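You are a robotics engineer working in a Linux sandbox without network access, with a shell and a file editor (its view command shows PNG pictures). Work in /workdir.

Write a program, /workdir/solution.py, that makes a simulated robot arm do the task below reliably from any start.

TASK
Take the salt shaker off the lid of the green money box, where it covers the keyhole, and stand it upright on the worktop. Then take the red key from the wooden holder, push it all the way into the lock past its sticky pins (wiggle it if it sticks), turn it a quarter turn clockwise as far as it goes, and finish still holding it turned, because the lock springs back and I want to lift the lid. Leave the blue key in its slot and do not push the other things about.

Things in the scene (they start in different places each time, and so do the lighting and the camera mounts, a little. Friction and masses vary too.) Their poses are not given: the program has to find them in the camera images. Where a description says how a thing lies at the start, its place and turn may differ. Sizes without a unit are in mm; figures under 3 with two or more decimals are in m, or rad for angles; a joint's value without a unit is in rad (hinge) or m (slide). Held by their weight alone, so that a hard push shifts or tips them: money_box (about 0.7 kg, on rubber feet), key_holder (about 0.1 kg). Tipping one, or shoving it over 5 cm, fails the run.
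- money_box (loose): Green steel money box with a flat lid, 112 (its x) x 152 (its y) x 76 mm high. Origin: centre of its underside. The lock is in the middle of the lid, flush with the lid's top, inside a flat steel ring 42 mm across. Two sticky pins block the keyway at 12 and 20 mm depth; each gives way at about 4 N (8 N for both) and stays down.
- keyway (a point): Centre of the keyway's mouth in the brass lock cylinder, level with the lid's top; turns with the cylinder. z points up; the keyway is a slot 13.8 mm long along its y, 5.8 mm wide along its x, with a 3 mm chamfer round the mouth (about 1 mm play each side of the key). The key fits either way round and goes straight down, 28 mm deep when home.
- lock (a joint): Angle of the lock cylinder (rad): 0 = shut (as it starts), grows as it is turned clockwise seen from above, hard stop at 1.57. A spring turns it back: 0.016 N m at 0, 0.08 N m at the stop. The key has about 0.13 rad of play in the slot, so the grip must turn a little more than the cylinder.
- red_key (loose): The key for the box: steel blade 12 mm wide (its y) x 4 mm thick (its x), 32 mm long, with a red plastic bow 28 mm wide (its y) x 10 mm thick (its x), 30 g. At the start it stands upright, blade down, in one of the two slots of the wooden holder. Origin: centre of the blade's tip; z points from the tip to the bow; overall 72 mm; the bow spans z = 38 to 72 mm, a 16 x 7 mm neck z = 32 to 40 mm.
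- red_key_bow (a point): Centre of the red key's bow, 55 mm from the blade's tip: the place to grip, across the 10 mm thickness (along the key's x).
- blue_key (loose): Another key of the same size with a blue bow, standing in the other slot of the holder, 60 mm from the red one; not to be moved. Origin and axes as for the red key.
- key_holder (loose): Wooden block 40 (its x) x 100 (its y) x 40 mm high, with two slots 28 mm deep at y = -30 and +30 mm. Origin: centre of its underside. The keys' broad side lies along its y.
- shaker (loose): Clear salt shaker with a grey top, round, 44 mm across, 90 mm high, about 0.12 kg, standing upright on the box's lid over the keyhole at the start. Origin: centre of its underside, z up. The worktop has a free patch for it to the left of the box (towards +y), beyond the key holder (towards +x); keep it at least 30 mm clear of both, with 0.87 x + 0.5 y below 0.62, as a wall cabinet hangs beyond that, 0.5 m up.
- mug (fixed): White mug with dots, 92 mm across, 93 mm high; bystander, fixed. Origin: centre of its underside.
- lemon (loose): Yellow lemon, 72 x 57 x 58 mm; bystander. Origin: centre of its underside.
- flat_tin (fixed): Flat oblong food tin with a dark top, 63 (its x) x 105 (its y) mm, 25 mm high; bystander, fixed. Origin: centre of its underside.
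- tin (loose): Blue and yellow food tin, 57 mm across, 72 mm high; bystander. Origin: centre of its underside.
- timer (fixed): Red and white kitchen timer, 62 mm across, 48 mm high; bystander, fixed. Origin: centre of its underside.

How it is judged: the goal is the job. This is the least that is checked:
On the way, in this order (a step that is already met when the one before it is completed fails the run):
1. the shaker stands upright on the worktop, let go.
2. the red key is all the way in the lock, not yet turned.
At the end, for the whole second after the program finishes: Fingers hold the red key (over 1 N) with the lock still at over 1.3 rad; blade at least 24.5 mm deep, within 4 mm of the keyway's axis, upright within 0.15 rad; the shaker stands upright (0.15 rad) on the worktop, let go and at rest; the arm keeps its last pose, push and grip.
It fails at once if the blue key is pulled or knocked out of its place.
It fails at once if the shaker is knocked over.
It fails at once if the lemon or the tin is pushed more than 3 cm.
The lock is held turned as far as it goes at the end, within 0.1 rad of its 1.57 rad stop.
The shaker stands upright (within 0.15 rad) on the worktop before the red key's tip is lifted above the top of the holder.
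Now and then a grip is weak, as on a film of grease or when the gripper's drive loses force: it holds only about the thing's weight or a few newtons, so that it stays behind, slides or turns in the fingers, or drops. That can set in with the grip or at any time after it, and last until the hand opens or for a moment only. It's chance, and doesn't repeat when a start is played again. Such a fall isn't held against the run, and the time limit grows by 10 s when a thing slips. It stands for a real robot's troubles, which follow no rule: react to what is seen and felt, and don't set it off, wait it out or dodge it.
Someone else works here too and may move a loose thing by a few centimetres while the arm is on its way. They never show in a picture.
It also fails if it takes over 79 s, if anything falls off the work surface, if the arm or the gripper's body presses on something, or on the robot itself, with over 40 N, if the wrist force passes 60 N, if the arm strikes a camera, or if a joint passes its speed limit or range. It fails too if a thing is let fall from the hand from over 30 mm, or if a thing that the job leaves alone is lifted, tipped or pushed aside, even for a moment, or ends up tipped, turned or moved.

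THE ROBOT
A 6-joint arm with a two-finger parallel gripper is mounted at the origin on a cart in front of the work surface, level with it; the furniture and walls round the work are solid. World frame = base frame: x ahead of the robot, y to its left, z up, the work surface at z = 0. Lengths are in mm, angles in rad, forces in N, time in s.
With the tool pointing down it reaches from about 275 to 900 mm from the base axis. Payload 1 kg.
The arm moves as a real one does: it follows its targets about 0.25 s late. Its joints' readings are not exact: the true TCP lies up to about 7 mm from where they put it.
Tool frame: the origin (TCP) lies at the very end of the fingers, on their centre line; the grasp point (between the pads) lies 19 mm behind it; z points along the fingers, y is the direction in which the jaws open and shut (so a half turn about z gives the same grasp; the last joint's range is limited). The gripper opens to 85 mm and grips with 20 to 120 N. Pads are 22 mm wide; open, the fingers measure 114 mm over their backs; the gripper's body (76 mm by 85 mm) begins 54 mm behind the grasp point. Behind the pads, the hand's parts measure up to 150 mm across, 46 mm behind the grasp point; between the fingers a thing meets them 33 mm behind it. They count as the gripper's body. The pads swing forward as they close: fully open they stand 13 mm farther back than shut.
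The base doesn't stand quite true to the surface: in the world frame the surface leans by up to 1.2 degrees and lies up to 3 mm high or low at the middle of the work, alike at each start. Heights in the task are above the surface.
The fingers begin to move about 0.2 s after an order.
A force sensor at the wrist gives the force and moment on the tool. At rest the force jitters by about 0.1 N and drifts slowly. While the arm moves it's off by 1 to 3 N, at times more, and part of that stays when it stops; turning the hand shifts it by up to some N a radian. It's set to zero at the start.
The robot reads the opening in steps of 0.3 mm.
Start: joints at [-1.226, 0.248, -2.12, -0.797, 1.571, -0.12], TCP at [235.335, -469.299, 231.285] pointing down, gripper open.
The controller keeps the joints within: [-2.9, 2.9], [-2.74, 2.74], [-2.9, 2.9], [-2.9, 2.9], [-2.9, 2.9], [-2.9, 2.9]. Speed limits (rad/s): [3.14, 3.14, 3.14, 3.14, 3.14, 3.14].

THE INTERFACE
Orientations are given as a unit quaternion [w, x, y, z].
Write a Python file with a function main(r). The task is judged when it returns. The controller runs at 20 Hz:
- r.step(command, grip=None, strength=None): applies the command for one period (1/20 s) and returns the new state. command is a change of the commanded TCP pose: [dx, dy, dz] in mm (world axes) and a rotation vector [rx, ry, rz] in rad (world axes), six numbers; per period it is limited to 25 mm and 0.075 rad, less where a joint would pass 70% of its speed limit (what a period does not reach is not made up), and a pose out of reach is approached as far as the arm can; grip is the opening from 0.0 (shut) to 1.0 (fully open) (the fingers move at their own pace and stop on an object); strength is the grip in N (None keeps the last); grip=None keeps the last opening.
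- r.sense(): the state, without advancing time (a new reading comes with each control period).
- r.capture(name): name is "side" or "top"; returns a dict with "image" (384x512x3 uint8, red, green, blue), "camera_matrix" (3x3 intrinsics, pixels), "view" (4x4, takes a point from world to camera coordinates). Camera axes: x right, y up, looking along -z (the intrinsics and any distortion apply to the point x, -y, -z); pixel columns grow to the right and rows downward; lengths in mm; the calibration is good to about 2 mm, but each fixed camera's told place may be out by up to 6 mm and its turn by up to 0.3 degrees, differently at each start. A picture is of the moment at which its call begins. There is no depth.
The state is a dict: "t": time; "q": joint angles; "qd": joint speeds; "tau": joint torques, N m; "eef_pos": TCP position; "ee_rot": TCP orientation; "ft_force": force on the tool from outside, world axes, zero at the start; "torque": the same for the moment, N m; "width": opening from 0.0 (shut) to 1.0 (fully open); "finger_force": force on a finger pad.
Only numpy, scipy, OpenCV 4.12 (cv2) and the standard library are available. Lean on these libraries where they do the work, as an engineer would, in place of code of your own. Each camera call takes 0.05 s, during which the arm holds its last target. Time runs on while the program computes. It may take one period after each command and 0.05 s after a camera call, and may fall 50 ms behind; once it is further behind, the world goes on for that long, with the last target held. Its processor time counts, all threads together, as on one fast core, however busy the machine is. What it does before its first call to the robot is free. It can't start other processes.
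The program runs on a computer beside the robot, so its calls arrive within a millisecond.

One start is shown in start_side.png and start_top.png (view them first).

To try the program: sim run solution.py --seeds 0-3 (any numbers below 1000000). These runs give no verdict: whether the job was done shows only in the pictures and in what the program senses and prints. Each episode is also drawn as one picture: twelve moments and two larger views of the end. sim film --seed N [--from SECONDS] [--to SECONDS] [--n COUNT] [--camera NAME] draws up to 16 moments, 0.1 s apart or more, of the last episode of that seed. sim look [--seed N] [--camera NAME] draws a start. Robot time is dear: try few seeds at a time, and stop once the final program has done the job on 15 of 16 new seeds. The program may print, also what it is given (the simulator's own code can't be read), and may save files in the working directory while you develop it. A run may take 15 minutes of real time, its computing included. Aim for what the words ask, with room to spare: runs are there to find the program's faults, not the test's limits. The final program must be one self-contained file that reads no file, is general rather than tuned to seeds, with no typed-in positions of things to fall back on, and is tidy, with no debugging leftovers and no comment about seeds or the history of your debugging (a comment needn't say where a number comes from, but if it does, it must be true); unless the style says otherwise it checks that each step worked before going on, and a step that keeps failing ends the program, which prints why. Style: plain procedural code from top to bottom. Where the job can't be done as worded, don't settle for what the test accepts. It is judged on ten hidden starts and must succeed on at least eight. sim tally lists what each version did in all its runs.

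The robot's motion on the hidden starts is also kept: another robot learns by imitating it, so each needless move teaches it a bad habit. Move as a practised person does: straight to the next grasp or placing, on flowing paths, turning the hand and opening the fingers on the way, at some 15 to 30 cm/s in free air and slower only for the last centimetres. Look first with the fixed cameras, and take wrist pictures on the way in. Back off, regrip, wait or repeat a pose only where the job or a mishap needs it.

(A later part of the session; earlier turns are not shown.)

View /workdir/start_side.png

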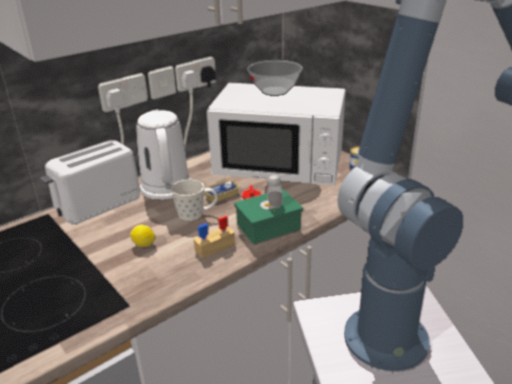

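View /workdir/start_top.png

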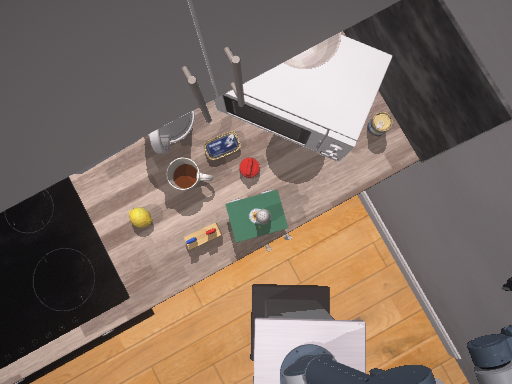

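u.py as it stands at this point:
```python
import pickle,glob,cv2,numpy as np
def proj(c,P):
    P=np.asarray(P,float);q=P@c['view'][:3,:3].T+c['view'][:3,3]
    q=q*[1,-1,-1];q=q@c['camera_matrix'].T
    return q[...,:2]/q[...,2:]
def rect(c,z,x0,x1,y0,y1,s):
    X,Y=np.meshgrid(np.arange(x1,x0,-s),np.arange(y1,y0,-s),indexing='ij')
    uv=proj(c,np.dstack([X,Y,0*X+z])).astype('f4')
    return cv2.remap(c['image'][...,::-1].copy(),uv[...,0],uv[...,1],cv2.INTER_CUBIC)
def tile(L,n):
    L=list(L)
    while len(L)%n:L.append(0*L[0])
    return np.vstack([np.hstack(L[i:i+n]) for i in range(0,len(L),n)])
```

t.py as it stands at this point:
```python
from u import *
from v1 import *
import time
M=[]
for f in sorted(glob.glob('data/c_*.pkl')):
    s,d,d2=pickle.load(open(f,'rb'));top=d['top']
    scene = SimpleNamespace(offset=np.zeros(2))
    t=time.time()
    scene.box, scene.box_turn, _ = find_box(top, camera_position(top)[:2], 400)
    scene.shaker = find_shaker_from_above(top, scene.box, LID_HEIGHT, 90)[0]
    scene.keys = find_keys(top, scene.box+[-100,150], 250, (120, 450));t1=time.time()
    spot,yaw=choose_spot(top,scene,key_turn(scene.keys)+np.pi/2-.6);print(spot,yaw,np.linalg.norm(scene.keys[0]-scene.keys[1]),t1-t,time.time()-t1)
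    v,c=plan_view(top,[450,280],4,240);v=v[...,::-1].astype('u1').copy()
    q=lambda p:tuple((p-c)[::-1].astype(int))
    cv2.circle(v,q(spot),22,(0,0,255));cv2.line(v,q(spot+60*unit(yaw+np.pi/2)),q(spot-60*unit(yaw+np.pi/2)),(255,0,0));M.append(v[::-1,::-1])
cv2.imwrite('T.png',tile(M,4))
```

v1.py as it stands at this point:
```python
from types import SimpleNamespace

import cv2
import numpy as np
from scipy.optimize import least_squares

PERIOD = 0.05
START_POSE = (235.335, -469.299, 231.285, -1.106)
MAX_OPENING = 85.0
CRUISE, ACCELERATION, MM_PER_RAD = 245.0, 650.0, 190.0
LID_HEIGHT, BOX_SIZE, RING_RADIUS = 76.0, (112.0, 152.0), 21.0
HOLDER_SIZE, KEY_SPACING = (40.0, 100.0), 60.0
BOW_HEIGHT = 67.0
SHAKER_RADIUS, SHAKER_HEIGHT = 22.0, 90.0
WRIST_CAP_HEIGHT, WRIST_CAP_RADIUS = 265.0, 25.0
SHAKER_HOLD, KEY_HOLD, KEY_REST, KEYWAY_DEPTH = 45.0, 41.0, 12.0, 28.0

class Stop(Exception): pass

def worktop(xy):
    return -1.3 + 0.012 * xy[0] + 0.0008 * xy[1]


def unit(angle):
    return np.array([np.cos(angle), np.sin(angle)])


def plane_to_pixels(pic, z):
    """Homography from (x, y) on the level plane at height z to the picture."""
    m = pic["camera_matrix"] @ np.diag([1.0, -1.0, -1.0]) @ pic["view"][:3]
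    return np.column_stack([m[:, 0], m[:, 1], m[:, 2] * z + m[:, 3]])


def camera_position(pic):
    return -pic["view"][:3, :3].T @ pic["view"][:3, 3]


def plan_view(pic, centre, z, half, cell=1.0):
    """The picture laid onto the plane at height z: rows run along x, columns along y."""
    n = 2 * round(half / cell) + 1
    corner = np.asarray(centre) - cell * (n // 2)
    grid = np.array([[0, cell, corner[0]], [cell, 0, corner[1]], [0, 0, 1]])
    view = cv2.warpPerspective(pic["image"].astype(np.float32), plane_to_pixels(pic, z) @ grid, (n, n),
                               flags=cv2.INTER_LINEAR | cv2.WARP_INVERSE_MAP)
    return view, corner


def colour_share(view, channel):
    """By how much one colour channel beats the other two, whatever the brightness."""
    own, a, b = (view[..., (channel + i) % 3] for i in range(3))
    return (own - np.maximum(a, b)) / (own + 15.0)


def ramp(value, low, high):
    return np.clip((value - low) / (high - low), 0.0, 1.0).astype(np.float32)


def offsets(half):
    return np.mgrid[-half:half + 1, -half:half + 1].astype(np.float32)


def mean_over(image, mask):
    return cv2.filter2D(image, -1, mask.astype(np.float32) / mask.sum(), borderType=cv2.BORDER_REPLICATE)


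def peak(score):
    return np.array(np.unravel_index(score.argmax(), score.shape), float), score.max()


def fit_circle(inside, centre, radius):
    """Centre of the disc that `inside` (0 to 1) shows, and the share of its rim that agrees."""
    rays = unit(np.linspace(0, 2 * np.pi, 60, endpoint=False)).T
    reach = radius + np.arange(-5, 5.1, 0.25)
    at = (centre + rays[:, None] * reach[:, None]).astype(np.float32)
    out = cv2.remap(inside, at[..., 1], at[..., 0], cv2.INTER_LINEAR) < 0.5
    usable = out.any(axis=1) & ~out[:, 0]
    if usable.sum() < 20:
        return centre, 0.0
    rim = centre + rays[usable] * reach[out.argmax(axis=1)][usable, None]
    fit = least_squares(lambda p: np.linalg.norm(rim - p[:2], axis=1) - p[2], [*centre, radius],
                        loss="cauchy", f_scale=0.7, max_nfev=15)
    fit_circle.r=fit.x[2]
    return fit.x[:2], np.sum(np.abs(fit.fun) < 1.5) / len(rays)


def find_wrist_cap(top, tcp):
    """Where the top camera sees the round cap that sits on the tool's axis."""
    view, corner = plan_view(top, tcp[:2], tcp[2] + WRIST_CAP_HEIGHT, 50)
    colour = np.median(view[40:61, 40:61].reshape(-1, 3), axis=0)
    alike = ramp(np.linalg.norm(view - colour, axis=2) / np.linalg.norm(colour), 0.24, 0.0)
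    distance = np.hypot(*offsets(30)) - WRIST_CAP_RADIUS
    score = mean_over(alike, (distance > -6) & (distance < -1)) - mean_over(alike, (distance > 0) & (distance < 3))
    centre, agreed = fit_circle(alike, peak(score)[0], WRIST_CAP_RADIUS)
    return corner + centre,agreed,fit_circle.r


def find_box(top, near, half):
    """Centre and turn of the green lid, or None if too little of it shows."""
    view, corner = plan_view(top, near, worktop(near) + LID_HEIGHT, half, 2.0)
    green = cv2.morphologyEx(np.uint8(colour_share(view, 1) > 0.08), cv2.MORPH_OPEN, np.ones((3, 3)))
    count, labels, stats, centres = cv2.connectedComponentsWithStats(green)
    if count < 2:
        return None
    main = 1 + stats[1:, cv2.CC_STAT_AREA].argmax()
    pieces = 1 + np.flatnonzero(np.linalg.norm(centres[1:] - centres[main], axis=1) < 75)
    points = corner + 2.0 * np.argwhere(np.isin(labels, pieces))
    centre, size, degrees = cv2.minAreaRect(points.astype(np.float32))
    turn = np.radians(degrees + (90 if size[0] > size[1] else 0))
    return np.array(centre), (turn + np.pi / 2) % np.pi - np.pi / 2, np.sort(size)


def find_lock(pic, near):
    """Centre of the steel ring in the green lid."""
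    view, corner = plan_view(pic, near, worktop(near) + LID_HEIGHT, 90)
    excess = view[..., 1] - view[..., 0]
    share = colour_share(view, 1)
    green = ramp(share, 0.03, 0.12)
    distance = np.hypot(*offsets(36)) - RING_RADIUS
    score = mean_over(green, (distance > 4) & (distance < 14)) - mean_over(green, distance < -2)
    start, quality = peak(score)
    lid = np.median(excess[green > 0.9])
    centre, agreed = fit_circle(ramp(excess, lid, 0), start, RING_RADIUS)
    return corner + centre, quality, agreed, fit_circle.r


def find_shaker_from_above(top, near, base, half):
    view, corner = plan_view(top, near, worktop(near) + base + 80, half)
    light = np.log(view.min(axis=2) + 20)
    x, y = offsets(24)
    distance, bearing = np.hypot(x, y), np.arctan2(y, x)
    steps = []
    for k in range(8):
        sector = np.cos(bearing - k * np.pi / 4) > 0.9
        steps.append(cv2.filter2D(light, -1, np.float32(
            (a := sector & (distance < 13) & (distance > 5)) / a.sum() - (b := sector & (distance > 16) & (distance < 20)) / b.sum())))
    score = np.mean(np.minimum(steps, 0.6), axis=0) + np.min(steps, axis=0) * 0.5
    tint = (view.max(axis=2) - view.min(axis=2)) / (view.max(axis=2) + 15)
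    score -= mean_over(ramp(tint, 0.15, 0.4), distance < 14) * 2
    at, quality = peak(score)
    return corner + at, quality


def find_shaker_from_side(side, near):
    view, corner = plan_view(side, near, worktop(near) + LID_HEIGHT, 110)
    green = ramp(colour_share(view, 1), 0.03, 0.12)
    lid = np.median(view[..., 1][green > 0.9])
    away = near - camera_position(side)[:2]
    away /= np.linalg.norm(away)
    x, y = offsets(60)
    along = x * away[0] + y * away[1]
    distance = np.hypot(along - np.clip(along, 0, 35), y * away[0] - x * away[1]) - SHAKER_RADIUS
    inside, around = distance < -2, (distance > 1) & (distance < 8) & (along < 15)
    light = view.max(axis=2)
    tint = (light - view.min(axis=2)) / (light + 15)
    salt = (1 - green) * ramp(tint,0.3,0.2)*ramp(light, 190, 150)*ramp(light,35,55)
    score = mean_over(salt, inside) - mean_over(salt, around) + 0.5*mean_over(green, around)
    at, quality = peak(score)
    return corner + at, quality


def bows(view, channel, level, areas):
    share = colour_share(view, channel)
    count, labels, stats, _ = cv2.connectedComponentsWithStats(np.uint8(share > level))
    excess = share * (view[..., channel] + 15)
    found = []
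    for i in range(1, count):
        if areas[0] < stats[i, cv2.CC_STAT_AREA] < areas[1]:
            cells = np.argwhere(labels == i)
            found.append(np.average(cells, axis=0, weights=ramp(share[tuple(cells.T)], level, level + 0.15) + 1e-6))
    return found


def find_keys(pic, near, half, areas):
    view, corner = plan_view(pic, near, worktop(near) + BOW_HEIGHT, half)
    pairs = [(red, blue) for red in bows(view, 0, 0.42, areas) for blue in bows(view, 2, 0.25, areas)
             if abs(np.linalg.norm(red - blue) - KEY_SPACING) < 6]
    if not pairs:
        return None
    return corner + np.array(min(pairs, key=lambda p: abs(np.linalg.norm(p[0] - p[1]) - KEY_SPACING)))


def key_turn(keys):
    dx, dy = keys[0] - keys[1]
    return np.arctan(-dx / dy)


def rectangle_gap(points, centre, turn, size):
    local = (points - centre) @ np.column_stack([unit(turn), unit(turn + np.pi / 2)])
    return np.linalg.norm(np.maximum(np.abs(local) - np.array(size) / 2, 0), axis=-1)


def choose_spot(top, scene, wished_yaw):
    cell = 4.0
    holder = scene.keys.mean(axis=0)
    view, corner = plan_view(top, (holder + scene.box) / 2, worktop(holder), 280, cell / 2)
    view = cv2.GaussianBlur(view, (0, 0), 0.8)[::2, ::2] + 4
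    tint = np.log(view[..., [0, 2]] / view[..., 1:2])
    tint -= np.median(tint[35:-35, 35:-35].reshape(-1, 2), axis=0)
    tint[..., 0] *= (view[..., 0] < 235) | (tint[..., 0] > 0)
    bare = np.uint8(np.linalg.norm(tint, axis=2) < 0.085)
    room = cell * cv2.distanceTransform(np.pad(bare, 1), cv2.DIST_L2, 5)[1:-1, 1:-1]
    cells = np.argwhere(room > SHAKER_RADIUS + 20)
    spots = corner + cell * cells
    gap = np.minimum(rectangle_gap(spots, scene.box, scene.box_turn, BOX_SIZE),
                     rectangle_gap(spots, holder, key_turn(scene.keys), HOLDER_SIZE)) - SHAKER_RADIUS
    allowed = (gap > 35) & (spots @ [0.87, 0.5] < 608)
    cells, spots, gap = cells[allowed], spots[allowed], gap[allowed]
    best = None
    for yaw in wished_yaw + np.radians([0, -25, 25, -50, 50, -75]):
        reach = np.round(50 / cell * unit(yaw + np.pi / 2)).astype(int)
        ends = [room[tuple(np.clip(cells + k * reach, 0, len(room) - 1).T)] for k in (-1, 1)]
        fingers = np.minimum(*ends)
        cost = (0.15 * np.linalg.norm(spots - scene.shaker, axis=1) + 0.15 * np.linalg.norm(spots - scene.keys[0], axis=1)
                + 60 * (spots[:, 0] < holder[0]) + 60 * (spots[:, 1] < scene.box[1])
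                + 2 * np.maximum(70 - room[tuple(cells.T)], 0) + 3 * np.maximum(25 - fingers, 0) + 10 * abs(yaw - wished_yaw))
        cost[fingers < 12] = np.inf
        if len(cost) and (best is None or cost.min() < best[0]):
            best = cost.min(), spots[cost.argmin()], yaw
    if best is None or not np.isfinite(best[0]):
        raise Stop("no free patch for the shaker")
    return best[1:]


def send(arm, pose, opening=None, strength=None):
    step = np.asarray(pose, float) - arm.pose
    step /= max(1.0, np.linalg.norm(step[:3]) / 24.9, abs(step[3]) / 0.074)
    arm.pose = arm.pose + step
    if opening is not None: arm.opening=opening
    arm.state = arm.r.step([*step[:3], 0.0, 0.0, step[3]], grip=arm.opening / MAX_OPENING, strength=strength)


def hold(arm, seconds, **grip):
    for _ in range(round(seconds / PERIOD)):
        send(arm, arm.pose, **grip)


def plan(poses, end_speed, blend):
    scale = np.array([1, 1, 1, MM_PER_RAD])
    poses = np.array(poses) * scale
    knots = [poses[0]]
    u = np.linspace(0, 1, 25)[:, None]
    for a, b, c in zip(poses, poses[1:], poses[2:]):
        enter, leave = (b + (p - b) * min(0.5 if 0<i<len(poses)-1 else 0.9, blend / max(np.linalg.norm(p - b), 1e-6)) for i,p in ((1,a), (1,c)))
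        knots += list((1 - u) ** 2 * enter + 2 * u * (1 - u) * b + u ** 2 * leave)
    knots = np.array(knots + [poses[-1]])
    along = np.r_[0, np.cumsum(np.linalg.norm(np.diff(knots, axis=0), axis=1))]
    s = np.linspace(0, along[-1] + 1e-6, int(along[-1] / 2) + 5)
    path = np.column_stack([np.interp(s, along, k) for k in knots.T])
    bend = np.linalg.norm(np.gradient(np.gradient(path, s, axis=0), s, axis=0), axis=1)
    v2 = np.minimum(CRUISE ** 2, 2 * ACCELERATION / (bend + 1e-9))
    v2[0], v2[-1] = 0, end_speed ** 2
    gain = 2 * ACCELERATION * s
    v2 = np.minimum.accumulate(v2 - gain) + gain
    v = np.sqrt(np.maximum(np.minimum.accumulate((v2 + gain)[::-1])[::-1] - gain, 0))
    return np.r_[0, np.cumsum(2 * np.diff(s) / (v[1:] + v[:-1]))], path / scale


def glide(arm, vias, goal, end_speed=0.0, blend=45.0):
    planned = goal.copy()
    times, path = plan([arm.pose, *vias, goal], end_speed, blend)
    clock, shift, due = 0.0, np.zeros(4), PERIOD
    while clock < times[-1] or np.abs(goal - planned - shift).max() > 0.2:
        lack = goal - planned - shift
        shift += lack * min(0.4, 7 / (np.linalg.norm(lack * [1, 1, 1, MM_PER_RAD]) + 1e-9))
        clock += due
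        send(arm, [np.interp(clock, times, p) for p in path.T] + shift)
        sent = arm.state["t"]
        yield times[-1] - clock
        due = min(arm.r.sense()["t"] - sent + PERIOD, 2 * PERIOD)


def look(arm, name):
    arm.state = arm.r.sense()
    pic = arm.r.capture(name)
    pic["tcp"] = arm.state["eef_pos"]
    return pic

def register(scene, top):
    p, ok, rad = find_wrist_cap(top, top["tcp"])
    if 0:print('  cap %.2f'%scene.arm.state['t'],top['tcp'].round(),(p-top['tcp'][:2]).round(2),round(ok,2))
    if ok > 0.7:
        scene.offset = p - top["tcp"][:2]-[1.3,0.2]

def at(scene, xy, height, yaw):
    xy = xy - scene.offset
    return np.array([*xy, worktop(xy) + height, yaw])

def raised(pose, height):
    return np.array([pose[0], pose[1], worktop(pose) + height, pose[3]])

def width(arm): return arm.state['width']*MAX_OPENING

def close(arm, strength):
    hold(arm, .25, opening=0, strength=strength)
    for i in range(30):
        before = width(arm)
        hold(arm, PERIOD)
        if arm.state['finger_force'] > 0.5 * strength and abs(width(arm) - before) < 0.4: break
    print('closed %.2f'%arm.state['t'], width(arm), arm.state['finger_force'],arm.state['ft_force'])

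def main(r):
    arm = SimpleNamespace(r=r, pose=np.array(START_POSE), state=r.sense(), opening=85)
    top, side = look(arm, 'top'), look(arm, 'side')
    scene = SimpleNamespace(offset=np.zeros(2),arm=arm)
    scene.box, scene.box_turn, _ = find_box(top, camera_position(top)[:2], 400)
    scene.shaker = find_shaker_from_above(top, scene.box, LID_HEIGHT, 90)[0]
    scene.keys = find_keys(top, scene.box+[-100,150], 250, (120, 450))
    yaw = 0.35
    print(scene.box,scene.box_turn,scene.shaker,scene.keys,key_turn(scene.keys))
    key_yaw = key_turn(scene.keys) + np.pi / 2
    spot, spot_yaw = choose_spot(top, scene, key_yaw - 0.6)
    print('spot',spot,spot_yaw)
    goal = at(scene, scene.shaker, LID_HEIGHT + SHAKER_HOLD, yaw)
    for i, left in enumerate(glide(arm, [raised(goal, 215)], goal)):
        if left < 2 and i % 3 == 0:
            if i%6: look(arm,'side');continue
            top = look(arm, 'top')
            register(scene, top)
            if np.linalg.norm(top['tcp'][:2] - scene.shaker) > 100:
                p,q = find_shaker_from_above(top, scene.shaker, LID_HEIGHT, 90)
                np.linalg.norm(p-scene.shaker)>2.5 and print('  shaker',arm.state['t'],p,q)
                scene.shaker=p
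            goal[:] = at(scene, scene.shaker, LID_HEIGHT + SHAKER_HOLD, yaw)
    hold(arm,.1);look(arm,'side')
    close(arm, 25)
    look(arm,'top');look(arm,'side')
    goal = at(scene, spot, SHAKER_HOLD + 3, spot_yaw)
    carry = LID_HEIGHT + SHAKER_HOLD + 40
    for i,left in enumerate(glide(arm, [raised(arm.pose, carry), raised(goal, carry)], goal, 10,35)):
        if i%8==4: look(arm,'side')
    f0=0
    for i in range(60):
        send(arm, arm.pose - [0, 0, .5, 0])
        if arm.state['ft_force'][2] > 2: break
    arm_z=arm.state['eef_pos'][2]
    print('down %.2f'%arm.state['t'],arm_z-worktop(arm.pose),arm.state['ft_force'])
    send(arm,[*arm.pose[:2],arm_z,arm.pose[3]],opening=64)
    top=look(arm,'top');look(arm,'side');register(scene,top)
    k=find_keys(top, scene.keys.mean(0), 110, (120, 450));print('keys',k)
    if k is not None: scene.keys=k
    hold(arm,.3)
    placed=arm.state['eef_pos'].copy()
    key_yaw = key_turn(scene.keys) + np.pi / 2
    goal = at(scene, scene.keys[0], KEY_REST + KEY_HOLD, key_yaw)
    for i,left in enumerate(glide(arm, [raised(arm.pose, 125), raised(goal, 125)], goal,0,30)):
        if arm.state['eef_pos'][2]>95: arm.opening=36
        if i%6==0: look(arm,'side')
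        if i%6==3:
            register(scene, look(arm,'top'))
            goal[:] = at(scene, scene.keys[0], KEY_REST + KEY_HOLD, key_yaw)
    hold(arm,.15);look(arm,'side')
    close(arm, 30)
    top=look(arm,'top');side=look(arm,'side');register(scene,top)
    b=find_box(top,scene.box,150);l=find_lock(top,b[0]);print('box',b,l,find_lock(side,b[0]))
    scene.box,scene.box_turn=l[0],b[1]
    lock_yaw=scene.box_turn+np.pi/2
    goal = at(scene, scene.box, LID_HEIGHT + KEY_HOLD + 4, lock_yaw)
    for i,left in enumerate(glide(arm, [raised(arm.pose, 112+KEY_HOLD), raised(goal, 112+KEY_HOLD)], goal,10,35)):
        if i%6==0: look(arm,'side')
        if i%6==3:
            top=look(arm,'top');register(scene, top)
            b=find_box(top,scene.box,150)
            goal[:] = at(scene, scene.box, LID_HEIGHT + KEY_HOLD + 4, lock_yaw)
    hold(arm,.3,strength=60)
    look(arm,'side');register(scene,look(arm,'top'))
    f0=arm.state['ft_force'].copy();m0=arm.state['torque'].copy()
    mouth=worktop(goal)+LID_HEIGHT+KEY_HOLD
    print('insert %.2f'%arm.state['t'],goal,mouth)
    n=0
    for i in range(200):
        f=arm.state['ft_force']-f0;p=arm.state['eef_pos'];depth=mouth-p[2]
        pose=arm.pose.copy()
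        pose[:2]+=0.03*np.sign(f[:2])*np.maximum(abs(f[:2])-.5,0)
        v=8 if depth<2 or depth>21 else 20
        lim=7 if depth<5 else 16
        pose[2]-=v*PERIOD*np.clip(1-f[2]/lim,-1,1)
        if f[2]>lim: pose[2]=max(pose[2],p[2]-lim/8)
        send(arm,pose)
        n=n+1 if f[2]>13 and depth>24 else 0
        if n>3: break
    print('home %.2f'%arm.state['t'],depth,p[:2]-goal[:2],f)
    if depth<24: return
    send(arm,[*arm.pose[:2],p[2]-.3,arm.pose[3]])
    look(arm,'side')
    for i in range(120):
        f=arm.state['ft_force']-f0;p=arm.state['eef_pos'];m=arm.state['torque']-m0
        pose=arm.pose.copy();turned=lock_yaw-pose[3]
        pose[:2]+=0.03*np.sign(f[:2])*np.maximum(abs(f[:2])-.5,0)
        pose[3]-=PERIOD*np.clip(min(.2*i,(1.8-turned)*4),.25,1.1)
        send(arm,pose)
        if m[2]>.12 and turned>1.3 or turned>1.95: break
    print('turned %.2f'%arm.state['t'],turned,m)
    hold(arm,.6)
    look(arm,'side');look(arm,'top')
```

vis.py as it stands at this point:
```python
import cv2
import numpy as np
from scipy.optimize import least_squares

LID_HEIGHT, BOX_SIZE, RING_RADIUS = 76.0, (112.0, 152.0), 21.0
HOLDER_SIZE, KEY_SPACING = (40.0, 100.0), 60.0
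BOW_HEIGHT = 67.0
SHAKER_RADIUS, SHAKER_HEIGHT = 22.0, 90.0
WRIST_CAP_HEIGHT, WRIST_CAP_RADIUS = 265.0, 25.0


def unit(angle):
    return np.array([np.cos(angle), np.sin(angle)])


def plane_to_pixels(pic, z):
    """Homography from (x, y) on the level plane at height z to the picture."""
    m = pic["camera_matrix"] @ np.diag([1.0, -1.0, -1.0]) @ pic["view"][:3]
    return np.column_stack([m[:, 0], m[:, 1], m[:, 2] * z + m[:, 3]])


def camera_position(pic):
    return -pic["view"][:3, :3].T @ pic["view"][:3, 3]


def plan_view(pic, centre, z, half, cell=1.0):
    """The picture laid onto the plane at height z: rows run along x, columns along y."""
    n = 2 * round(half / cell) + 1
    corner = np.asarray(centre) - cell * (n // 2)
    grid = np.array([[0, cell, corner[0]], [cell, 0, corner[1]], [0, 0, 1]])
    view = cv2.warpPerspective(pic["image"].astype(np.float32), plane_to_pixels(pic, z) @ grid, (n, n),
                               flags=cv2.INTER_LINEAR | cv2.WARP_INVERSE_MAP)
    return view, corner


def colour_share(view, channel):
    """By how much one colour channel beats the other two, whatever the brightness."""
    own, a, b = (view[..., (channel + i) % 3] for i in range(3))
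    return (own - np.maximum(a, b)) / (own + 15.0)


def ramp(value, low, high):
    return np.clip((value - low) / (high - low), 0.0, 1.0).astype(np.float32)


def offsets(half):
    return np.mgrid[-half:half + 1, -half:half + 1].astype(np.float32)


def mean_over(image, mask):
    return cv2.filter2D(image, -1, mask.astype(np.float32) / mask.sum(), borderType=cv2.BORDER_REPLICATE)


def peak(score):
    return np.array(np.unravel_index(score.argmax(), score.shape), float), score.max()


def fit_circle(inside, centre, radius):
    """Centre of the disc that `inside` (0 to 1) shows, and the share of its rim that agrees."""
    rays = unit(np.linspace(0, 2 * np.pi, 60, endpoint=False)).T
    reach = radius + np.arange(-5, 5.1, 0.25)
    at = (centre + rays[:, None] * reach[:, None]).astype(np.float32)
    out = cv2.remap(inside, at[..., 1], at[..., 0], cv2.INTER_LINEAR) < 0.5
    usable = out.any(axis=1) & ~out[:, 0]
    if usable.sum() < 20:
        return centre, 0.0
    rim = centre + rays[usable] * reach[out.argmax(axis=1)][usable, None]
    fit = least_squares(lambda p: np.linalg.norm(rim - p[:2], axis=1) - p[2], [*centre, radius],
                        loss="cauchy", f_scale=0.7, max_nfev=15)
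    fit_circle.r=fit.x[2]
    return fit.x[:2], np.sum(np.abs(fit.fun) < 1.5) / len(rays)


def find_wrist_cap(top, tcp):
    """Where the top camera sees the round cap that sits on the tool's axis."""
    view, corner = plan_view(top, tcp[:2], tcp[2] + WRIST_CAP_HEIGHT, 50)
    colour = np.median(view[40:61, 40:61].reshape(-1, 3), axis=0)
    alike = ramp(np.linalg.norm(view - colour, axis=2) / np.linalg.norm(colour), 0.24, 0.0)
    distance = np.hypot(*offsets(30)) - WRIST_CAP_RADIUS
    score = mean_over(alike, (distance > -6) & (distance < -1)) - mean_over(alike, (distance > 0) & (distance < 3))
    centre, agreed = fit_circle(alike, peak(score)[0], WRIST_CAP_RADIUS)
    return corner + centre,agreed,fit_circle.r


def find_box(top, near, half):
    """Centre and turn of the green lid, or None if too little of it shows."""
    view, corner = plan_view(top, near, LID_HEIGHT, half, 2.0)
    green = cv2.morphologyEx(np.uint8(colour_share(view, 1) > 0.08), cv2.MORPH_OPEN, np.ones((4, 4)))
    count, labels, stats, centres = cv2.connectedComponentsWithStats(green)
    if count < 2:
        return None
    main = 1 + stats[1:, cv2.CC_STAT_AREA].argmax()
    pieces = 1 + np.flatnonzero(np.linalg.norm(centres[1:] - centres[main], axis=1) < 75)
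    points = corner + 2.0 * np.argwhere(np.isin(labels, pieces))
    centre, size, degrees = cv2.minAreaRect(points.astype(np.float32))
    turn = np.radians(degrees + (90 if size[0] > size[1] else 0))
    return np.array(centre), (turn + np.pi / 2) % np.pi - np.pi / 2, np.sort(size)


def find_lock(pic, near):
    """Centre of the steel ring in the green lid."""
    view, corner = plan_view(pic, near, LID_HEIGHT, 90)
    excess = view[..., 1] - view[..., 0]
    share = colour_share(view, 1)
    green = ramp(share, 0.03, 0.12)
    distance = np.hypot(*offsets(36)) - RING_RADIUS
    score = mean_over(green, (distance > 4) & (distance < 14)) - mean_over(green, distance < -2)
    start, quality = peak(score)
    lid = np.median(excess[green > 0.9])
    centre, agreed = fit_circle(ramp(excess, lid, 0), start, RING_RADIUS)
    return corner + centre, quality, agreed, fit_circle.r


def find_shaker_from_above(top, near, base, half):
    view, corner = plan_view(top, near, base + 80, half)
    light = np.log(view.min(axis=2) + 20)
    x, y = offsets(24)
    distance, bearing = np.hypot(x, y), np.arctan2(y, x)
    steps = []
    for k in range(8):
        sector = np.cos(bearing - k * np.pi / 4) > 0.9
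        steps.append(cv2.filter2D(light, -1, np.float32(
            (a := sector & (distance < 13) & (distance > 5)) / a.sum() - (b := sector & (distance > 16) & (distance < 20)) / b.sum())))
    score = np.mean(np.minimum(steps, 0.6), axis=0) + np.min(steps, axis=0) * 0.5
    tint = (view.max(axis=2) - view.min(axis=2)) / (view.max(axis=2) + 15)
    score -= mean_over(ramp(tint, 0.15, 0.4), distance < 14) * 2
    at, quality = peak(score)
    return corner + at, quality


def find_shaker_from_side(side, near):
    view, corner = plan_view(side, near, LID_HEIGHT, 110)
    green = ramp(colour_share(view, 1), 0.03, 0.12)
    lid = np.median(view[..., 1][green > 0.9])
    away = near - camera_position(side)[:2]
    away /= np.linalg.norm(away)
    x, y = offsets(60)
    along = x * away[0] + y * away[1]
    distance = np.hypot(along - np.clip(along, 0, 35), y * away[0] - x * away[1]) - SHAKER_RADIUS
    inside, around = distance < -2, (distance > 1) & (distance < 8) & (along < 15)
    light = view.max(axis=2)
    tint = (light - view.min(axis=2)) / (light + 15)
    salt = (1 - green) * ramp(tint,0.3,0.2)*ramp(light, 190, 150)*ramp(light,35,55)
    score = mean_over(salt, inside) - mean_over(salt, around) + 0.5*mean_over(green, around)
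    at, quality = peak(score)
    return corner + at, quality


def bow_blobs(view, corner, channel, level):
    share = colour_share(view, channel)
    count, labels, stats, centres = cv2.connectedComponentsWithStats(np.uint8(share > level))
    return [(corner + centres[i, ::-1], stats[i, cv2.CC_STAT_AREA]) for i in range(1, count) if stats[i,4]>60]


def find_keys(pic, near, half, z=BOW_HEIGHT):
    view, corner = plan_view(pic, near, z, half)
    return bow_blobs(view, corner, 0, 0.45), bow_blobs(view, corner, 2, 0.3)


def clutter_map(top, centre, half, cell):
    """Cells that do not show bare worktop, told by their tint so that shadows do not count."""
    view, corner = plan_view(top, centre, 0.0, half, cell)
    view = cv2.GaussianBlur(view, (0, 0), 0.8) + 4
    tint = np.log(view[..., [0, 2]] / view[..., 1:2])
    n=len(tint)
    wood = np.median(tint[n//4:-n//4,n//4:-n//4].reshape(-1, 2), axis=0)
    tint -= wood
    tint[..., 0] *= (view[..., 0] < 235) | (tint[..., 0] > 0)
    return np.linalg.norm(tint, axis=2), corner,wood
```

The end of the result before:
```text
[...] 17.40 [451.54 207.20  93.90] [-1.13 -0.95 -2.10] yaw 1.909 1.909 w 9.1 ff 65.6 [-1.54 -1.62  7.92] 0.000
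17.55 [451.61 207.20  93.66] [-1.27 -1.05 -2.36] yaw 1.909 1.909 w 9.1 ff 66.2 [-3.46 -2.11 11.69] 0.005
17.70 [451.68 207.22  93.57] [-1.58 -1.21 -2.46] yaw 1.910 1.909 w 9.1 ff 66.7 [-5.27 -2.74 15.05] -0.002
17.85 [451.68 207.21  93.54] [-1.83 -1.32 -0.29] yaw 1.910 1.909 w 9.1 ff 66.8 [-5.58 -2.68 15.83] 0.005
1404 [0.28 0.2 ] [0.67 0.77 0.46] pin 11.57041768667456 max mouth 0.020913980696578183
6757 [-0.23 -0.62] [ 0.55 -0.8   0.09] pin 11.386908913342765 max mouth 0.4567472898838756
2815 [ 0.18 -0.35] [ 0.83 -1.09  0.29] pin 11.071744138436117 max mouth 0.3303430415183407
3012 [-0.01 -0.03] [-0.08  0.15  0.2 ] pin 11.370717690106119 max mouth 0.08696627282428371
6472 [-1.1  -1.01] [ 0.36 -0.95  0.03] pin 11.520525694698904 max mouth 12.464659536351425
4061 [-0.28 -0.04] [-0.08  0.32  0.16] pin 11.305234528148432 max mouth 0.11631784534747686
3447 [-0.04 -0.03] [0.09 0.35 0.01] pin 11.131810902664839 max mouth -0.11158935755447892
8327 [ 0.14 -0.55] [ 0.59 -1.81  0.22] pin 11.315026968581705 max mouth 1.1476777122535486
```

```bash
cd /workdir; python3 - <<'E'
s=open('v1.py').read()
s=s[:s.index("    hold(arm,.1);look(arm,'side')")]+'''
    def to(h):
        for _ in glide(arm,[],raised(goal,76+h)): pass
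        hold(arm,.4)
    for h in (38,50,57,64,71,78,84):
        to(h);print(h,end=' ');close(arm,20);hold(arm,.4,opening=52)
    to(55);close(arm,20)
    for i in range(50):
        send(arm,arm.pose-[0,0,.25,0])
        if i%4==0:print(round(arm.state['eef_pos'][2]-worktop(goal)-76,2),round(width(arm),1),arm.state['ft_force'].round(1),arm.state['finger_force'])
        if arm.state['ft_force'][2]>42:break
'''
open('ex3.py','w').write(s)
E
sim run ex3.py --seeds 2 | sed -E 's/([0-9]\.[0-9]{2})[0-9]+/\1/g'
cat > an3.py <<'E'
from u import *
L=[]
for f in sorted(glob.glob('data/r_*.pkl')):
    log,pics=pickle.load(open(f,'rb'))
    tops=[c['image'] for n,s,c in pics if n=='top']
    L.append(cv2.absdiff(tops[0],tops[-1])[90:280,100:420,::-1])
    ff=np.array([s['finger_force'] for c,g,st,s in log]);g=np.array([g for c,g,st,s in log])
    run=np.convolve(g==0,np.ones(20))[:len(g)]>=20
    print(f,ff[run].min())
cv2.imwrite('T.png',tile(L,4))
E
python3 an3.py
```

View /workdir/T.png

```text
seed 2: ran (19.4 s)
  peaks (forces smoothed over 0.04 s; joint_speed as a share of its limit): {'wrist_N': 45.12, 'joint_speed': 0.24}
  printed:
    [478.38 104.45] 0.25 [480.38 111.45] [[334.61 297.89]
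     [357.70 242.43]] 0.39
    spot [452.27   251.31] 1.36
    38 closed 5.20 37.34 20.48 [-0.28   0.15  3.80 ]
    50 closed 6.70 33.87 20.10 [-0.07  0.06  1.12  ]
    57 closed 8.15 32.54 21.31 [-0.31  0.09   1.72]
    64 closed 9.60 32.27 21.40 [-0.01 -0.04  1.15]
    71 closed 11.05 32.00 21.17 [-0.11  0.10  1.52]
    78 closed 12.55 29.87 17.20 [ 0.24 -0.18 -0.32]
    84 closed 14.05 23.20 14.90 [ 0.03 -0.06  0.57]
    closed 15.70 32.80 21.47 [-0.44  0.20  2.52]
    55.33 32.8 [-0.2  0.4  1.1] 21.29
    55.29 32.8 [-1.5  0.2  4.1] 21.63
    55.24 32.8 [-2.8  0.1  8.1] 22.09
    55.2 32.8 [-3.1  0.1 11.6] 22.47
    55.17 32.8 [-4.  -0.2 14.7] 22.87
    55.13 32.8 [-5.2 -0.3 18.2] 23.29
    55.1 32.8 [-6.1 -0.5 21.7] 23.73
    55.05 32.8 [-7.7 -0.4 25.2] 24.37
    55.01 32.8 [-9.1 -0.1 29.1] 25.09
    54.97 32.8 [-10.7  -0.4  33.3] 25.82
    54.96 32.8 [-10.8  -0.3  35.5] 26.36
    54.95 32.8 [-12.8  -0.5  40.2] 27.29
seed 2 drawn, picture: /workdir/pics/film_26_2.png
1 run
data/r_1404.pkl 24.707167078813654
data/r_2815.pkl 24.70874468330294
data/r_3012.pkl 24.71387193974806
data/r_3230.pkl 24.725286208558828
data/r_3447.pkl 24.716635430932
data/r_4061.pkl 24.687591990223154
data/r_5458.pkl 24.691159010399133
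data/r_6472.pkl 24.735849529970437
data/r_6757.pkl 24.732519001699984
data/r_8053.pkl 24.72574924933724
data/r_8327.pkl 24.714767725854472
```

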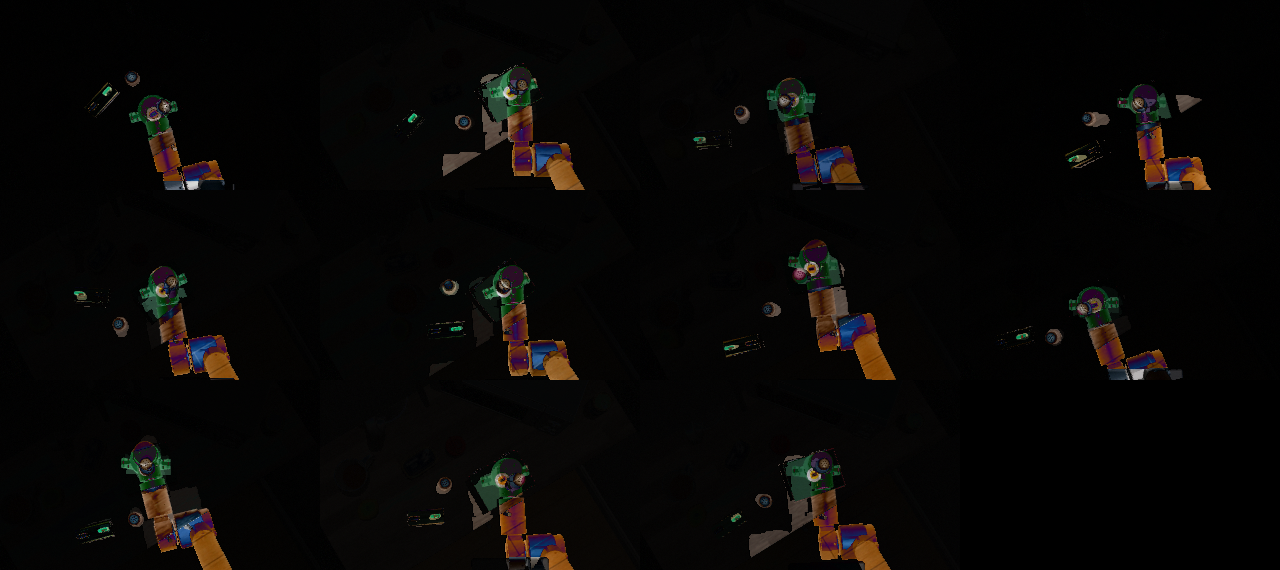

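```bash
cd /workdir; cat > solution.py <<'E'
"""Move the salt shaker off the money box, then unlock the box with the red key and hold it turned.

Places are kept as the top camera sees them. That camera also sees the round cap on the wrist,
which ties its picture to the arm. The side camera watches for things that are moved while the
arm hides them from above. A hand pose is (x, y, z, yaw), pointing down. Units: mm, rad, N, s.
"""
from types import SimpleNamespace

import cv2
import numpy as np
from scipy.optimize import least_squares
from scipy.spatial.transform import Rotation

# The robot.
PERIOD = 0.05
START_POSE = (235.335, -469.299, 231.285, -1.106)
MAX_OPENING = 85.0
CAP_HEIGHT, CAP_RADIUS = 265.0, 25.0        # the wrist cap, on the tool's axis behind the TCP
CAP_TO_TIP = np.array([-1.7, -0.4])         # the real hand leans a little
CRUISE, GENTLE, ACCELERATION = 245.0, 60.0, 650.0
POSE_SCALE = np.array([1.0, 1.0, 1.0, 190.0])   # mm of path that each pose coordinate counts as

# The things.
BOX_SIZE, LID_HEIGHT, RING_RADIUS = (112.0, 152.0), 76.0, 21.0
FIRST_PIN, KEYWAY_DEPTH = 12.0, 28.0
HOLDER_SIZE, KEY_SPACING, KEY_REST, BOW_HEIGHT = (40.0, 100.0), 60.0, 12.0, 67.0
SHAKER_RADIUS, SHAKER_HEIGHT, SHAKER_TOP_HEIGHT = 22.0, 90.0, 80.0

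# How they are handled. A hold is the height of the TCP above the thing's lowest point.
SHAKER_HOLD, SHAKER_WIDTHS, SHAKER_STRENGTH = 47.0, (31.0, 42.0), 25.0
KEY_HOLD, KEY_WIDTHS, KEY_STRENGTH, TURN_STRENGTH = 39.0, (7.5, 11.5), 25.0, 60.0
CLEAR_HEIGHT = 112.0                        # above everything on this part of the worktop
MAP_HALF, MAP_CELL = 280.0, 4.0
TRIES = 4


class Stop(Exception):
    """The job cannot go on."""


# ---------------------------------------------------------------- geometry

def worktop(xy):
    """Height of the worktop as the arm reads it, calibrated by touch."""
    return -1.3 + 0.012 * xy[0] + 0.0008 * xy[1]


def unit(angle):
    return np.array([np.cos(angle), np.sin(angle)])


def outside_by(points, centre, turn, size):
    """Distance of points from a rectangle, negative inside it."""
    beyond = np.abs((points - centre) @ np.column_stack([unit(turn), unit(turn + np.pi / 2)])) - np.array(size) / 2
    return np.linalg.norm(np.maximum(beyond, 0), axis=-1) + np.minimum(beyond.max(axis=-1), 0)


def holder_turn(keys):
    dx, dy = keys[0] - keys[1]
    return np.arctan2(-dx * np.sign(dy), abs(dy))


# ---------------------------------------------------------------- pictures

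def camera_position(pic):
    return -pic["view"][:3, :3].T @ pic["view"][:3, 3]


def plan_view(pic, centre, height, half, cell=1.0):
    """The picture laid on a level plane above the worktop (rows x, columns y), and its first cell's place."""
    n = 2 * round(half / cell) + 1
    corner = np.asarray(centre) - cell * (n // 2)
    cells = np.array([[0, cell, corner[0]], [cell, 0, corner[1]], [0, 0, worktop(centre) + height], [0, 0, 1]])
    to_pixels = pic["camera_matrix"] @ np.diag([1.0, -1.0, -1.0]) @ pic["view"][:3] @ cells
    flags = cv2.INTER_LINEAR | cv2.WARP_INVERSE_MAP
    return cv2.warpPerspective(pic["image"].astype(np.float32), to_pixels, (n, n), flags=flags), corner


def colour_share(view, channel):
    """By how much one colour channel beats the other two, whatever the brightness."""
    own, a, b = (view[..., (channel + i) % 3] for i in range(3))
    return (own - np.maximum(a, b)) / (own + 15.0)


def saturation(view):
    return np.ptp(view, axis=2) / (view.max(axis=2) + 15.0)


def ramp(value, zero, one):
    return np.clip((value - zero) / (one - zero), 0.0, 1.0).astype(np.float32)


def kernel_cells(half):
    return np.mgrid[-half:half + 1, -half:half + 1].astype(float)


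def contrast(image, inner, outer=None):
    """At every cell, the mean under the inner mask less the mean under the outer one."""
    kernel = inner / inner.sum() - (0 if outer is None else outer / outer.sum())
    return cv2.filter2D(image, -1, kernel, borderType=cv2.BORDER_CONSTANT)


def peak(score):
    return np.array(np.unravel_index(score.argmax(), score.shape), float)


def fit_circle(inside, centre, radius):
    """Exact centre of the disc that `inside` (0 to 1) shows near centre, or None if its rim is not round."""
    rays = unit(np.linspace(0, 2 * np.pi, 60, endpoint=False)).T
    reach = radius + np.arange(-5, 5.1, 0.25)
    samples = (centre + rays[:, None] * reach[:, None]).astype(np.float32)
    out = cv2.remap(inside, samples[..., 1], samples[..., 0], cv2.INTER_LINEAR) < 0.5
    crossed = out.any(axis=1) & ~out[:, 0]
    if crossed.mean() < 0.8:
        return None
    rim = centre + rays[crossed] * reach[out.argmax(axis=1)][crossed, None]
    fit = least_squares(lambda p: np.linalg.norm(rim - p[:2], axis=1) - p[2], [*centre, radius],
                        loss="cauchy", f_scale=0.7, max_nfev=15)
    return fit.x[:2] if np.sum(np.abs(fit.fun) < 1.5) >= 0.8 * len(rays) else None


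def find_wrist_cap(top, expected):
    view, corner = plan_view(top, expected[:2], expected[2] - worktop(expected), 50)
    colour = np.median(view[40:61, 40:61].reshape(-1, 3), axis=0)
    alike = ramp(np.linalg.norm(view - colour, axis=2) / np.linalg.norm(colour), 0.24, 0.0)
    past_rim = np.hypot(*kernel_cells(30)) - CAP_RADIUS
    score = contrast(alike, np.abs(past_rim + 3.5) < 2.5, np.abs(past_rim - 1.5) < 1.5)
    centre = fit_circle(alike, peak(score), CAP_RADIUS)
    return None if centre is None else corner + centre


def find_box(top, near, half):
    """Centre and turn of the green lid, or None unless all four edges show."""
    view, corner = plan_view(top, near, LID_HEIGHT, half, 2.0)
    green = cv2.morphologyEx(np.uint8(colour_share(view, 1) > 0.08), cv2.MORPH_OPEN, np.ones((3, 3)))
    count, labels, stats, centres = cv2.connectedComponentsWithStats(green)
    if count < 2:
        return None
    biggest = 1 + stats[1:, cv2.CC_STAT_AREA].argmax()
    pieces = 1 + np.flatnonzero(2.0 * np.linalg.norm(centres[1:] - centres[biggest], axis=1) < BOX_SIZE[1])
    centre, size, degrees = cv2.minAreaRect(np.float32(corner + 2.0 * np.argwhere(np.isin(labels, pieces))))
    if np.abs(np.sort(size) - BOX_SIZE - 1.5).max() > 4:
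        return None
    turn = np.radians(degrees + (90 if size[0] > size[1] else 0))
    return np.array(centre), (turn + np.pi / 2) % np.pi - np.pi / 2


def find_lock(top, box):
    """Centre of the steel ring in the middle of the lid, or None if it is covered."""
    view, corner = plan_view(top, box, LID_HEIGHT, 35)
    centre = fit_circle(ramp(colour_share(view, 1), 0.16, 0.0), box - corner, RING_RADIUS)
    return None if centre is None else corner + centre


def find_shaker(top, near, base, half):
    """Place of the upright shaker, known by its grey top being lighter than its rim all round, or None."""
    view, corner = plan_view(top, near, base + SHAKER_TOP_HEIGHT, half + 24)
    light = np.log(view.min(axis=2) + 20)
    x, y = kernel_cells(20)
    distance, bearing = np.hypot(x, y), np.arctan2(y, x)
    sectors = [np.cos(bearing - k * np.pi / 4) > 0.9 for k in range(8)]
    steps = [contrast(light, s & (np.abs(distance - 9) < 4), s & (np.abs(distance - 18) < 2)) for s in sectors]
    score = np.mean(np.minimum(steps, 0.6), axis=0) + 0.5 * np.min(steps, axis=0)
    score -= 2 * contrast(ramp(saturation(view), 0.15, 0.4), distance < 14)
    score = score[24:-24, 24:-24]
    return corner + 24 + peak(score) if score.max() > 0.35 else None


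def find_salt(side, box):
    """Place of the shaker on the lid as the side camera sees it, known by its dark grey filling, or None."""
    view, corner = plan_view(side, box, LID_HEIGHT, 130)
    green = ramp(colour_share(view, 1), 0.03, 0.12)
    light = view.max(axis=2)
    salt = (1 - green) * ramp(saturation(view), 0.3, 0.2) * ramp(light, 190, 150) * ramp(light, 35, 55)
    away = box - camera_position(side)[:2]
    away /= np.linalg.norm(away)
    x, y = kernel_cells(60)
    along, across = x * away[0] + y * away[1], y * away[0] - x * away[1]
    past_edge = np.hypot(along - np.clip(along, 0, 35), across) - SHAKER_RADIUS
    around = (np.abs(past_edge - 4.5) < 3.5) & (along < 15)
    score = (contrast(salt, past_edge < -2, around) + 0.5 * contrast(green, around))[55:-55, 55:-55]
    return corner + 55 + peak(score) if score.max() > 0.8 else None


def find_bows(view, channel, level, areas):
    """Centre and area of every patch of one colour that is about the size of a key's bow."""
    share = colour_share(view, channel)
    count, labels, stats, _ = cv2.connectedComponentsWithStats(np.uint8(share > level))
    bows = []
    for i in range(1, count):
        if areas[0] < stats[i, cv2.CC_STAT_AREA] < areas[1]:
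            cells = np.argwhere(labels == i)
            weights = ramp(share[tuple(cells.T)], level - 0.01, level + 0.15)
            bows.append((np.average(cells, axis=0, weights=weights), len(cells)))
    return bows


def find_keys(pic, near, half, areas):
    """Places of the red and the blue key standing in the holder and the areas they show, or None."""
    view, corner = plan_view(pic, near, BOW_HEIGHT, half)
    pairs = [(abs(np.linalg.norm(red[0] - blue[0]) - KEY_SPACING), red, blue)
             for red in find_bows(view, 0, 0.42, areas) for blue in find_bows(view, 2, 0.25, areas)]
    misfit, red, blue = min(pairs, key=lambda pair: pair[0], default=(np.inf, None, None))
    return (corner + [red[0], blue[0]], np.array([red[1], blue[1]])) if misfit < 4 else None


def find_bare_worktop(top, centre):
    """Map of the cells that show bare wood, told by tint so that shadows do not count."""
    view, _ = plan_view(top, centre, 0.0, MAP_HALF, MAP_CELL / 2)
    view = cv2.GaussianBlur(view, (0, 0), 0.8)[::2, ::2] + 4
    tint = np.log(view[..., [0, 2]] / view[..., 1:2])
    rim = len(tint) // 4
    tint -= np.median(tint[rim:-rim, rim:-rim].reshape(-1, 2), axis=0)
    tint[..., 0] *= (view[..., 0] < 235) | (tint[..., 0] > 0)     # red clips in bright light
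    return np.linalg.norm(tint, axis=2) < 0.085


# ---------------------------------------------------------------- moving the arm

def send(arm, pose):
    """One period towards pose, within the controller's step limits so that arm.pose stays true."""
    step = np.asarray(pose, float) - arm.pose
    step /= max(1.0, np.linalg.norm(step[:3]) / 24.9, abs(step[3]) / 0.074)
    arm.pose = arm.pose + step
    arm.state = arm.robot.step([*step[:3], 0.0, 0.0, step[3]], grip=arm.opening / MAX_OPENING, strength=arm.strength)


def wait(arm, seconds):
    for _ in range(round(seconds / PERIOD)):
        send(arm, arm.pose)


def tool_axes(state):
    return Rotation.from_quat(state["ee_rot"], scalar_first=True).as_matrix()


def real_pose(arm):
    axes = tool_axes(arm.state)
    turn = np.arctan2(axes[1, 0], axes[0, 0]) - arm.pose[3]
    return np.array([*arm.state["eef_pos"], arm.pose[3] + (turn + np.pi) % (2 * np.pi) - np.pi])


def height(pose):
    return pose[2] - worktop(pose)


def at_height(pose, new_height):
    return np.array([pose[0], pose[1], worktop(pose) + new_height, pose[3]])


def width(arm):
    return arm.state["width"] * MAX_OPENING


def halt(arm):
    """Pull the target back to where the lagging arm is now."""
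    here = real_pose(arm)
    for _ in range(3):
        send(arm, here)


def plan_path(poses, gentle_start, gentle_end, end_speed):
    """Times and poses along the given poses, with rounded corners and limited acceleration."""
    poses = np.array(poses) * POSE_SCALE
    u = np.linspace(0, 1, 25)[:, None]
    knots = [poses[0]]
    for before, corner, after in zip(poses, poses[1:], poses[2:]):
        enter, leave = (corner + (p - corner) * 45.0 / max(np.linalg.norm(p - corner), 90.0) for p in (before, after))
        knots += list((1 - u) ** 2 * enter + 2 * u * (1 - u) * corner + u ** 2 * leave)
    knots = np.array(knots + [poses[-1]])
    lengths = np.r_[0, np.cumsum(np.linalg.norm(np.diff(knots, axis=0), axis=1))]
    s = np.linspace(0, lengths[-1] + 1e-3, int(lengths[-1] / 2) + 5)
    path = np.column_stack([np.interp(s, lengths, k) for k in knots.T])
    bend = np.linalg.norm(np.gradient(np.gradient(path, s, axis=0), s, axis=0), axis=1)
    limit = np.where((s < gentle_start) | (s > s[-1] - gentle_end), GENTLE, CRUISE)
    squared = np.minimum(limit ** 2, 2 * ACCELERATION / (bend + 1e-9))
    squared[0], squared[-1] = 0.0, end_speed ** 2
    gain = 2 * ACCELERATION * s
    squared = np.minimum.accumulate(squared - gain) + gain
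    speed = np.sqrt(np.maximum(np.minimum.accumulate((squared + gain)[::-1])[::-1] - gain, 0))
    return np.r_[0, np.cumsum(2 * np.diff(s) / (speed[1:] + speed[:-1]))], path / POSE_SCALE


def glide(arm, vias, goal, gentle_start=0.0, gentle_end=0.0, end_speed=0.0):
    """Flow through vias to goal, yielding the time left each period. The caller may change goal in place."""
    planned = goal.copy()
    times, path = plan_path([arm.pose, *vias, goal], gentle_start, gentle_end, end_speed)
    clock, shift, due = 0.0, np.zeros(4), PERIOD
    while True:
        lack = goal - planned - shift
        gap = np.linalg.norm(lack * POSE_SCALE)
        if clock >= times[-1] and gap < 0.5:
            return
        shift += lack * 6.0 / max(gap, 15.0)
        clock += due
        send(arm, [np.interp(clock, times, p) for p in path.T] + shift)
        sent = arm.state["t"]
        yield times[-1] - clock
        due = PERIOD + min(arm.robot.sense()["t"] - sent, PERIOD)      # make up for a picture


def move(arm, vias, goal):
    for _ in glide(arm, vias, goal):
        pass


def open_hand(arm, opening):
    arm.opening = opening
    for _ in range(30):
        wait(arm, PERIOD)
        if width(arm) > opening - 12:
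            return
    raise Stop("the fingers do not open")


def grip_is_firm(arm, widths):
    return widths[0] < width(arm) < widths[1] and arm.state["finger_force"] > 0.4 * arm.strength


def close_hand(arm, widths, strength):
    """Close on a thing, afresh if the grip feels weak. False if it is not between the fingers."""
    opening = arm.opening
    for _ in range(TRIES):
        arm.opening, arm.strength = 0.0, strength
        wait(arm, 0.3)
        for _ in range(20):
            before = width(arm)
            wait(arm, PERIOD)
            if grip_is_firm(arm, widths) and abs(width(arm) - before) < 0.4:
                return True
        if not widths[0] < width(arm) < widths[1]:
            return False
        open_hand(arm, opening)
    raise Stop("the grip stays weak")


# ---------------------------------------------------------------- keeping track of the scene

def look_from_above(arm, scene):
    """Take a top picture, and note how far it shows the hand from where the joints put it."""
    state = arm.robot.sense()
    top = arm.robot.capture("top")
    expected = state["eef_pos"] - CAP_HEIGHT * tool_axes(state)[:, 2]
    seen = find_wrist_cap(top, expected)
    if seen is not None:
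        scene.hand_places.append(state["eef_pos"][:2])
        scene.hand_offsets.append(seen - expected[:2] + CAP_TO_TIP)
    return top


def hand_offset(scene, place):
    if not scene.hand_places:
        return np.zeros(2)
    weights = np.exp(-np.linalg.norm(np.array(scene.hand_places) - place, axis=1) / 70.0)
    return np.average(scene.hand_offsets, axis=0, weights=weights)


def hand_pose(scene, place, pose_height, yaw):
    """The pose that brings the TCP over a place seen by the top camera."""
    return at_height([*(place - hand_offset(scene, place)), 0.0, yaw], pose_height)


def in_plain_view(arm, places, margin):
    """Whether places are far enough from the line between the base and the hand to show from above."""
    hand = arm.state["eef_pos"][:2]
    along = np.clip(places @ hand / (hand @ hand), 0, 1)
    return np.linalg.norm(places - along[..., None] * hand, axis=-1) > margin


def survey(arm, scene):
    """Find the box and the keys with the arm out of the way. Returns both pictures."""
    top, side = look_from_above(arm, scene), arm.robot.capture("side")
    box = find_box(top, camera_position(top)[:2], 400)
    if box is None:
        return None
    scene.box, scene.box_turn = box
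    return top, side


def note_keys(scene, top, side):
    found = find_keys(top, scene.map_centre, MAP_HALF, (120, 450))
    if found is None:
        raise Stop("the red key and the blue key are not both standing in the holder")
    scene.keys, scene.key_areas = found
    scene.keys_from_side = None
    found = find_keys(side, scene.keys.mean(axis=0), 110, (400, 1800))
    if found is not None:
        scene.keys_from_side = found[0] - scene.keys, found[1]
E
cat > t.py <<'E'
from u import *
from solution import *
import time
np.set_printoptions(precision=1,suppress=True,linewidth=220)
for f in sorted(glob.glob('data/r_*.pkl')):
    log,pics=pickle.load(open(f,'rb'))
    top=pics[0][2];side=pics[1][2]
    box,bt=find_box(top,camera_position(top)[:2],400)
    sh=find_shaker(top,box,76,75);k,ka=find_keys(top,box,280,(120,450));s0=find_salt(side,box);ks=find_keys(side,k.mean(0),110,(400,1800))
    print(f,'salt-top',s0-sh,'keys side-top',(ks[0]-k).ravel(),ks[1],ka)
    A=[];B=[];C=[];D=[];E=[];G=[]
    for n,s,c in pics[2:]:
        z=s['eef_pos'][2]
        if n=='side':
            if s['width']>.9:
                p=find_salt(c,box);A.append(None if p is None else (p-s0).round().astype(int).tolist())
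            if s['t']<10 and s['t']>4.5:
                p=find_keys(c,k.mean(0),110,(400,1800));B.append(None if p is None else (int(z),(p[0]-ks[0]).ravel().round().astype(int).tolist(),(p[1]/ks[1]).round(2).tolist()))
        else:
            e=s['eef_pos']-265*tool_axes(s)[:,2];p=find_wrist_cap(c,e);C.append(None if p is None else (p-e[:2]).round(1).tolist())
            if 4.5<s['t']<10:
                p=find_keys(c,k.mean(0),110,(120,450));D.append(None if p is None else ((p[0]-k).ravel().round(1).tolist(),(p[1]/ka).round(2).tolist()))
            if s['t']>7:
                b=find_box(c,box,150);l=find_lock(c,box);E.append((None if b is None else (b[0]-box).round(1).tolist(),None if l is None else (l-box).round(1).tolist()))
    for nm,x in zip(['salt','keyside','cap','keytop','box'],[A,B,C,D,E]):print('  ',nm,str(x).replace(', ',',').replace('None','-'))
E
python3 t.py
```

```text
data/r_1404.pkl salt-top [10.  5.] keys side-top [2.8 2.3 1.3 3.2] [1091  847] [326 269]
   salt [[0,-1],[0,-1],[0,0],[0,0],[1,-4],[-3,-1],[-3,-1]]
   keyside [(126,[0,0,0,0],[1.0,1.0]),(126,[0,0,0,0],[1.0,1.0]),(160,[0,0,0,0],[1.0,1.01]),(166,[0,0,0,0],[1.0,1.0]),(139,[0,0,0,0],[1.0,1.0]),(50,[0,0,0,0],[1.0,1.0]),(48,[0,0,0,0],[1.0,1.01]),(68,[0,0,0,0],[1.0,1.0]),(124,[0,0,0,0],[1.0,1.0]),(131,[-1,0,0,0],[1.03,1.01]),(120,[-6,0,0,0],[0.89,1.01]),(62,[-5,2,0,0],[0.96,1.03])]
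   cap [[1.6,-3.0],[1.2,-2.3],[0.6,-1.6],[0.1,-1.0],[-0.4,-0.8],[-0.7,-1.1],[-1.6,-0.2],[-1.5,-0.3],[-1.3,-0.2],[-1.3,-0.0],[-1.6,0.4],[-1.9,-0.3],[-1.9,-0.4],[-1.9,-0.3],[-1.6,-0.0],[-1.4,-0.3],[-1.0,-0.9],[-1.1,-1.0],[-1.2,-1.1]]
   keytop [([-0.0,-0.1,0.0,-0.2],[1.0,1.03]),([-0.0,-0.1,0.0,-0.2],[1.0,1.03]),([-0.0,-0.1,0.0,-0.1],[1.0,1.03]),([-0.0,-0.1,0.0,-0.1],[1.0,1.03]),([0.1,-0.2,0.0,-0.1],[1.01,1.03]),-,-]
   box [([1.2,0.6],-),([1.3,0.6],-),(-,-),(-,-),(-,[-0.2,-0.0]),(-,[-0.1,0.0]),(-,[-0.1,0.0]),(-,[-0.1,0.0]),([1.0,-1.8],[-0.1,0.0]),(-,[0.0,0.1]),([-0.1,-0.3],-),([-0.1,-0.3],-),([0.0,-0.2],-)]
Traceback (most recent call last):
  File "/workdir/t.py", line 9, in <module>
    sh=find_shaker(top,box,76,75);k,ka=find_keys(top,box,280,(120,450));s0=find_salt(side,box);ks=find_keys(side,k.mean(0),110,(400,1800))
                                  ^^^^
TypeError: cannot unpack non-iterable NoneType object
```

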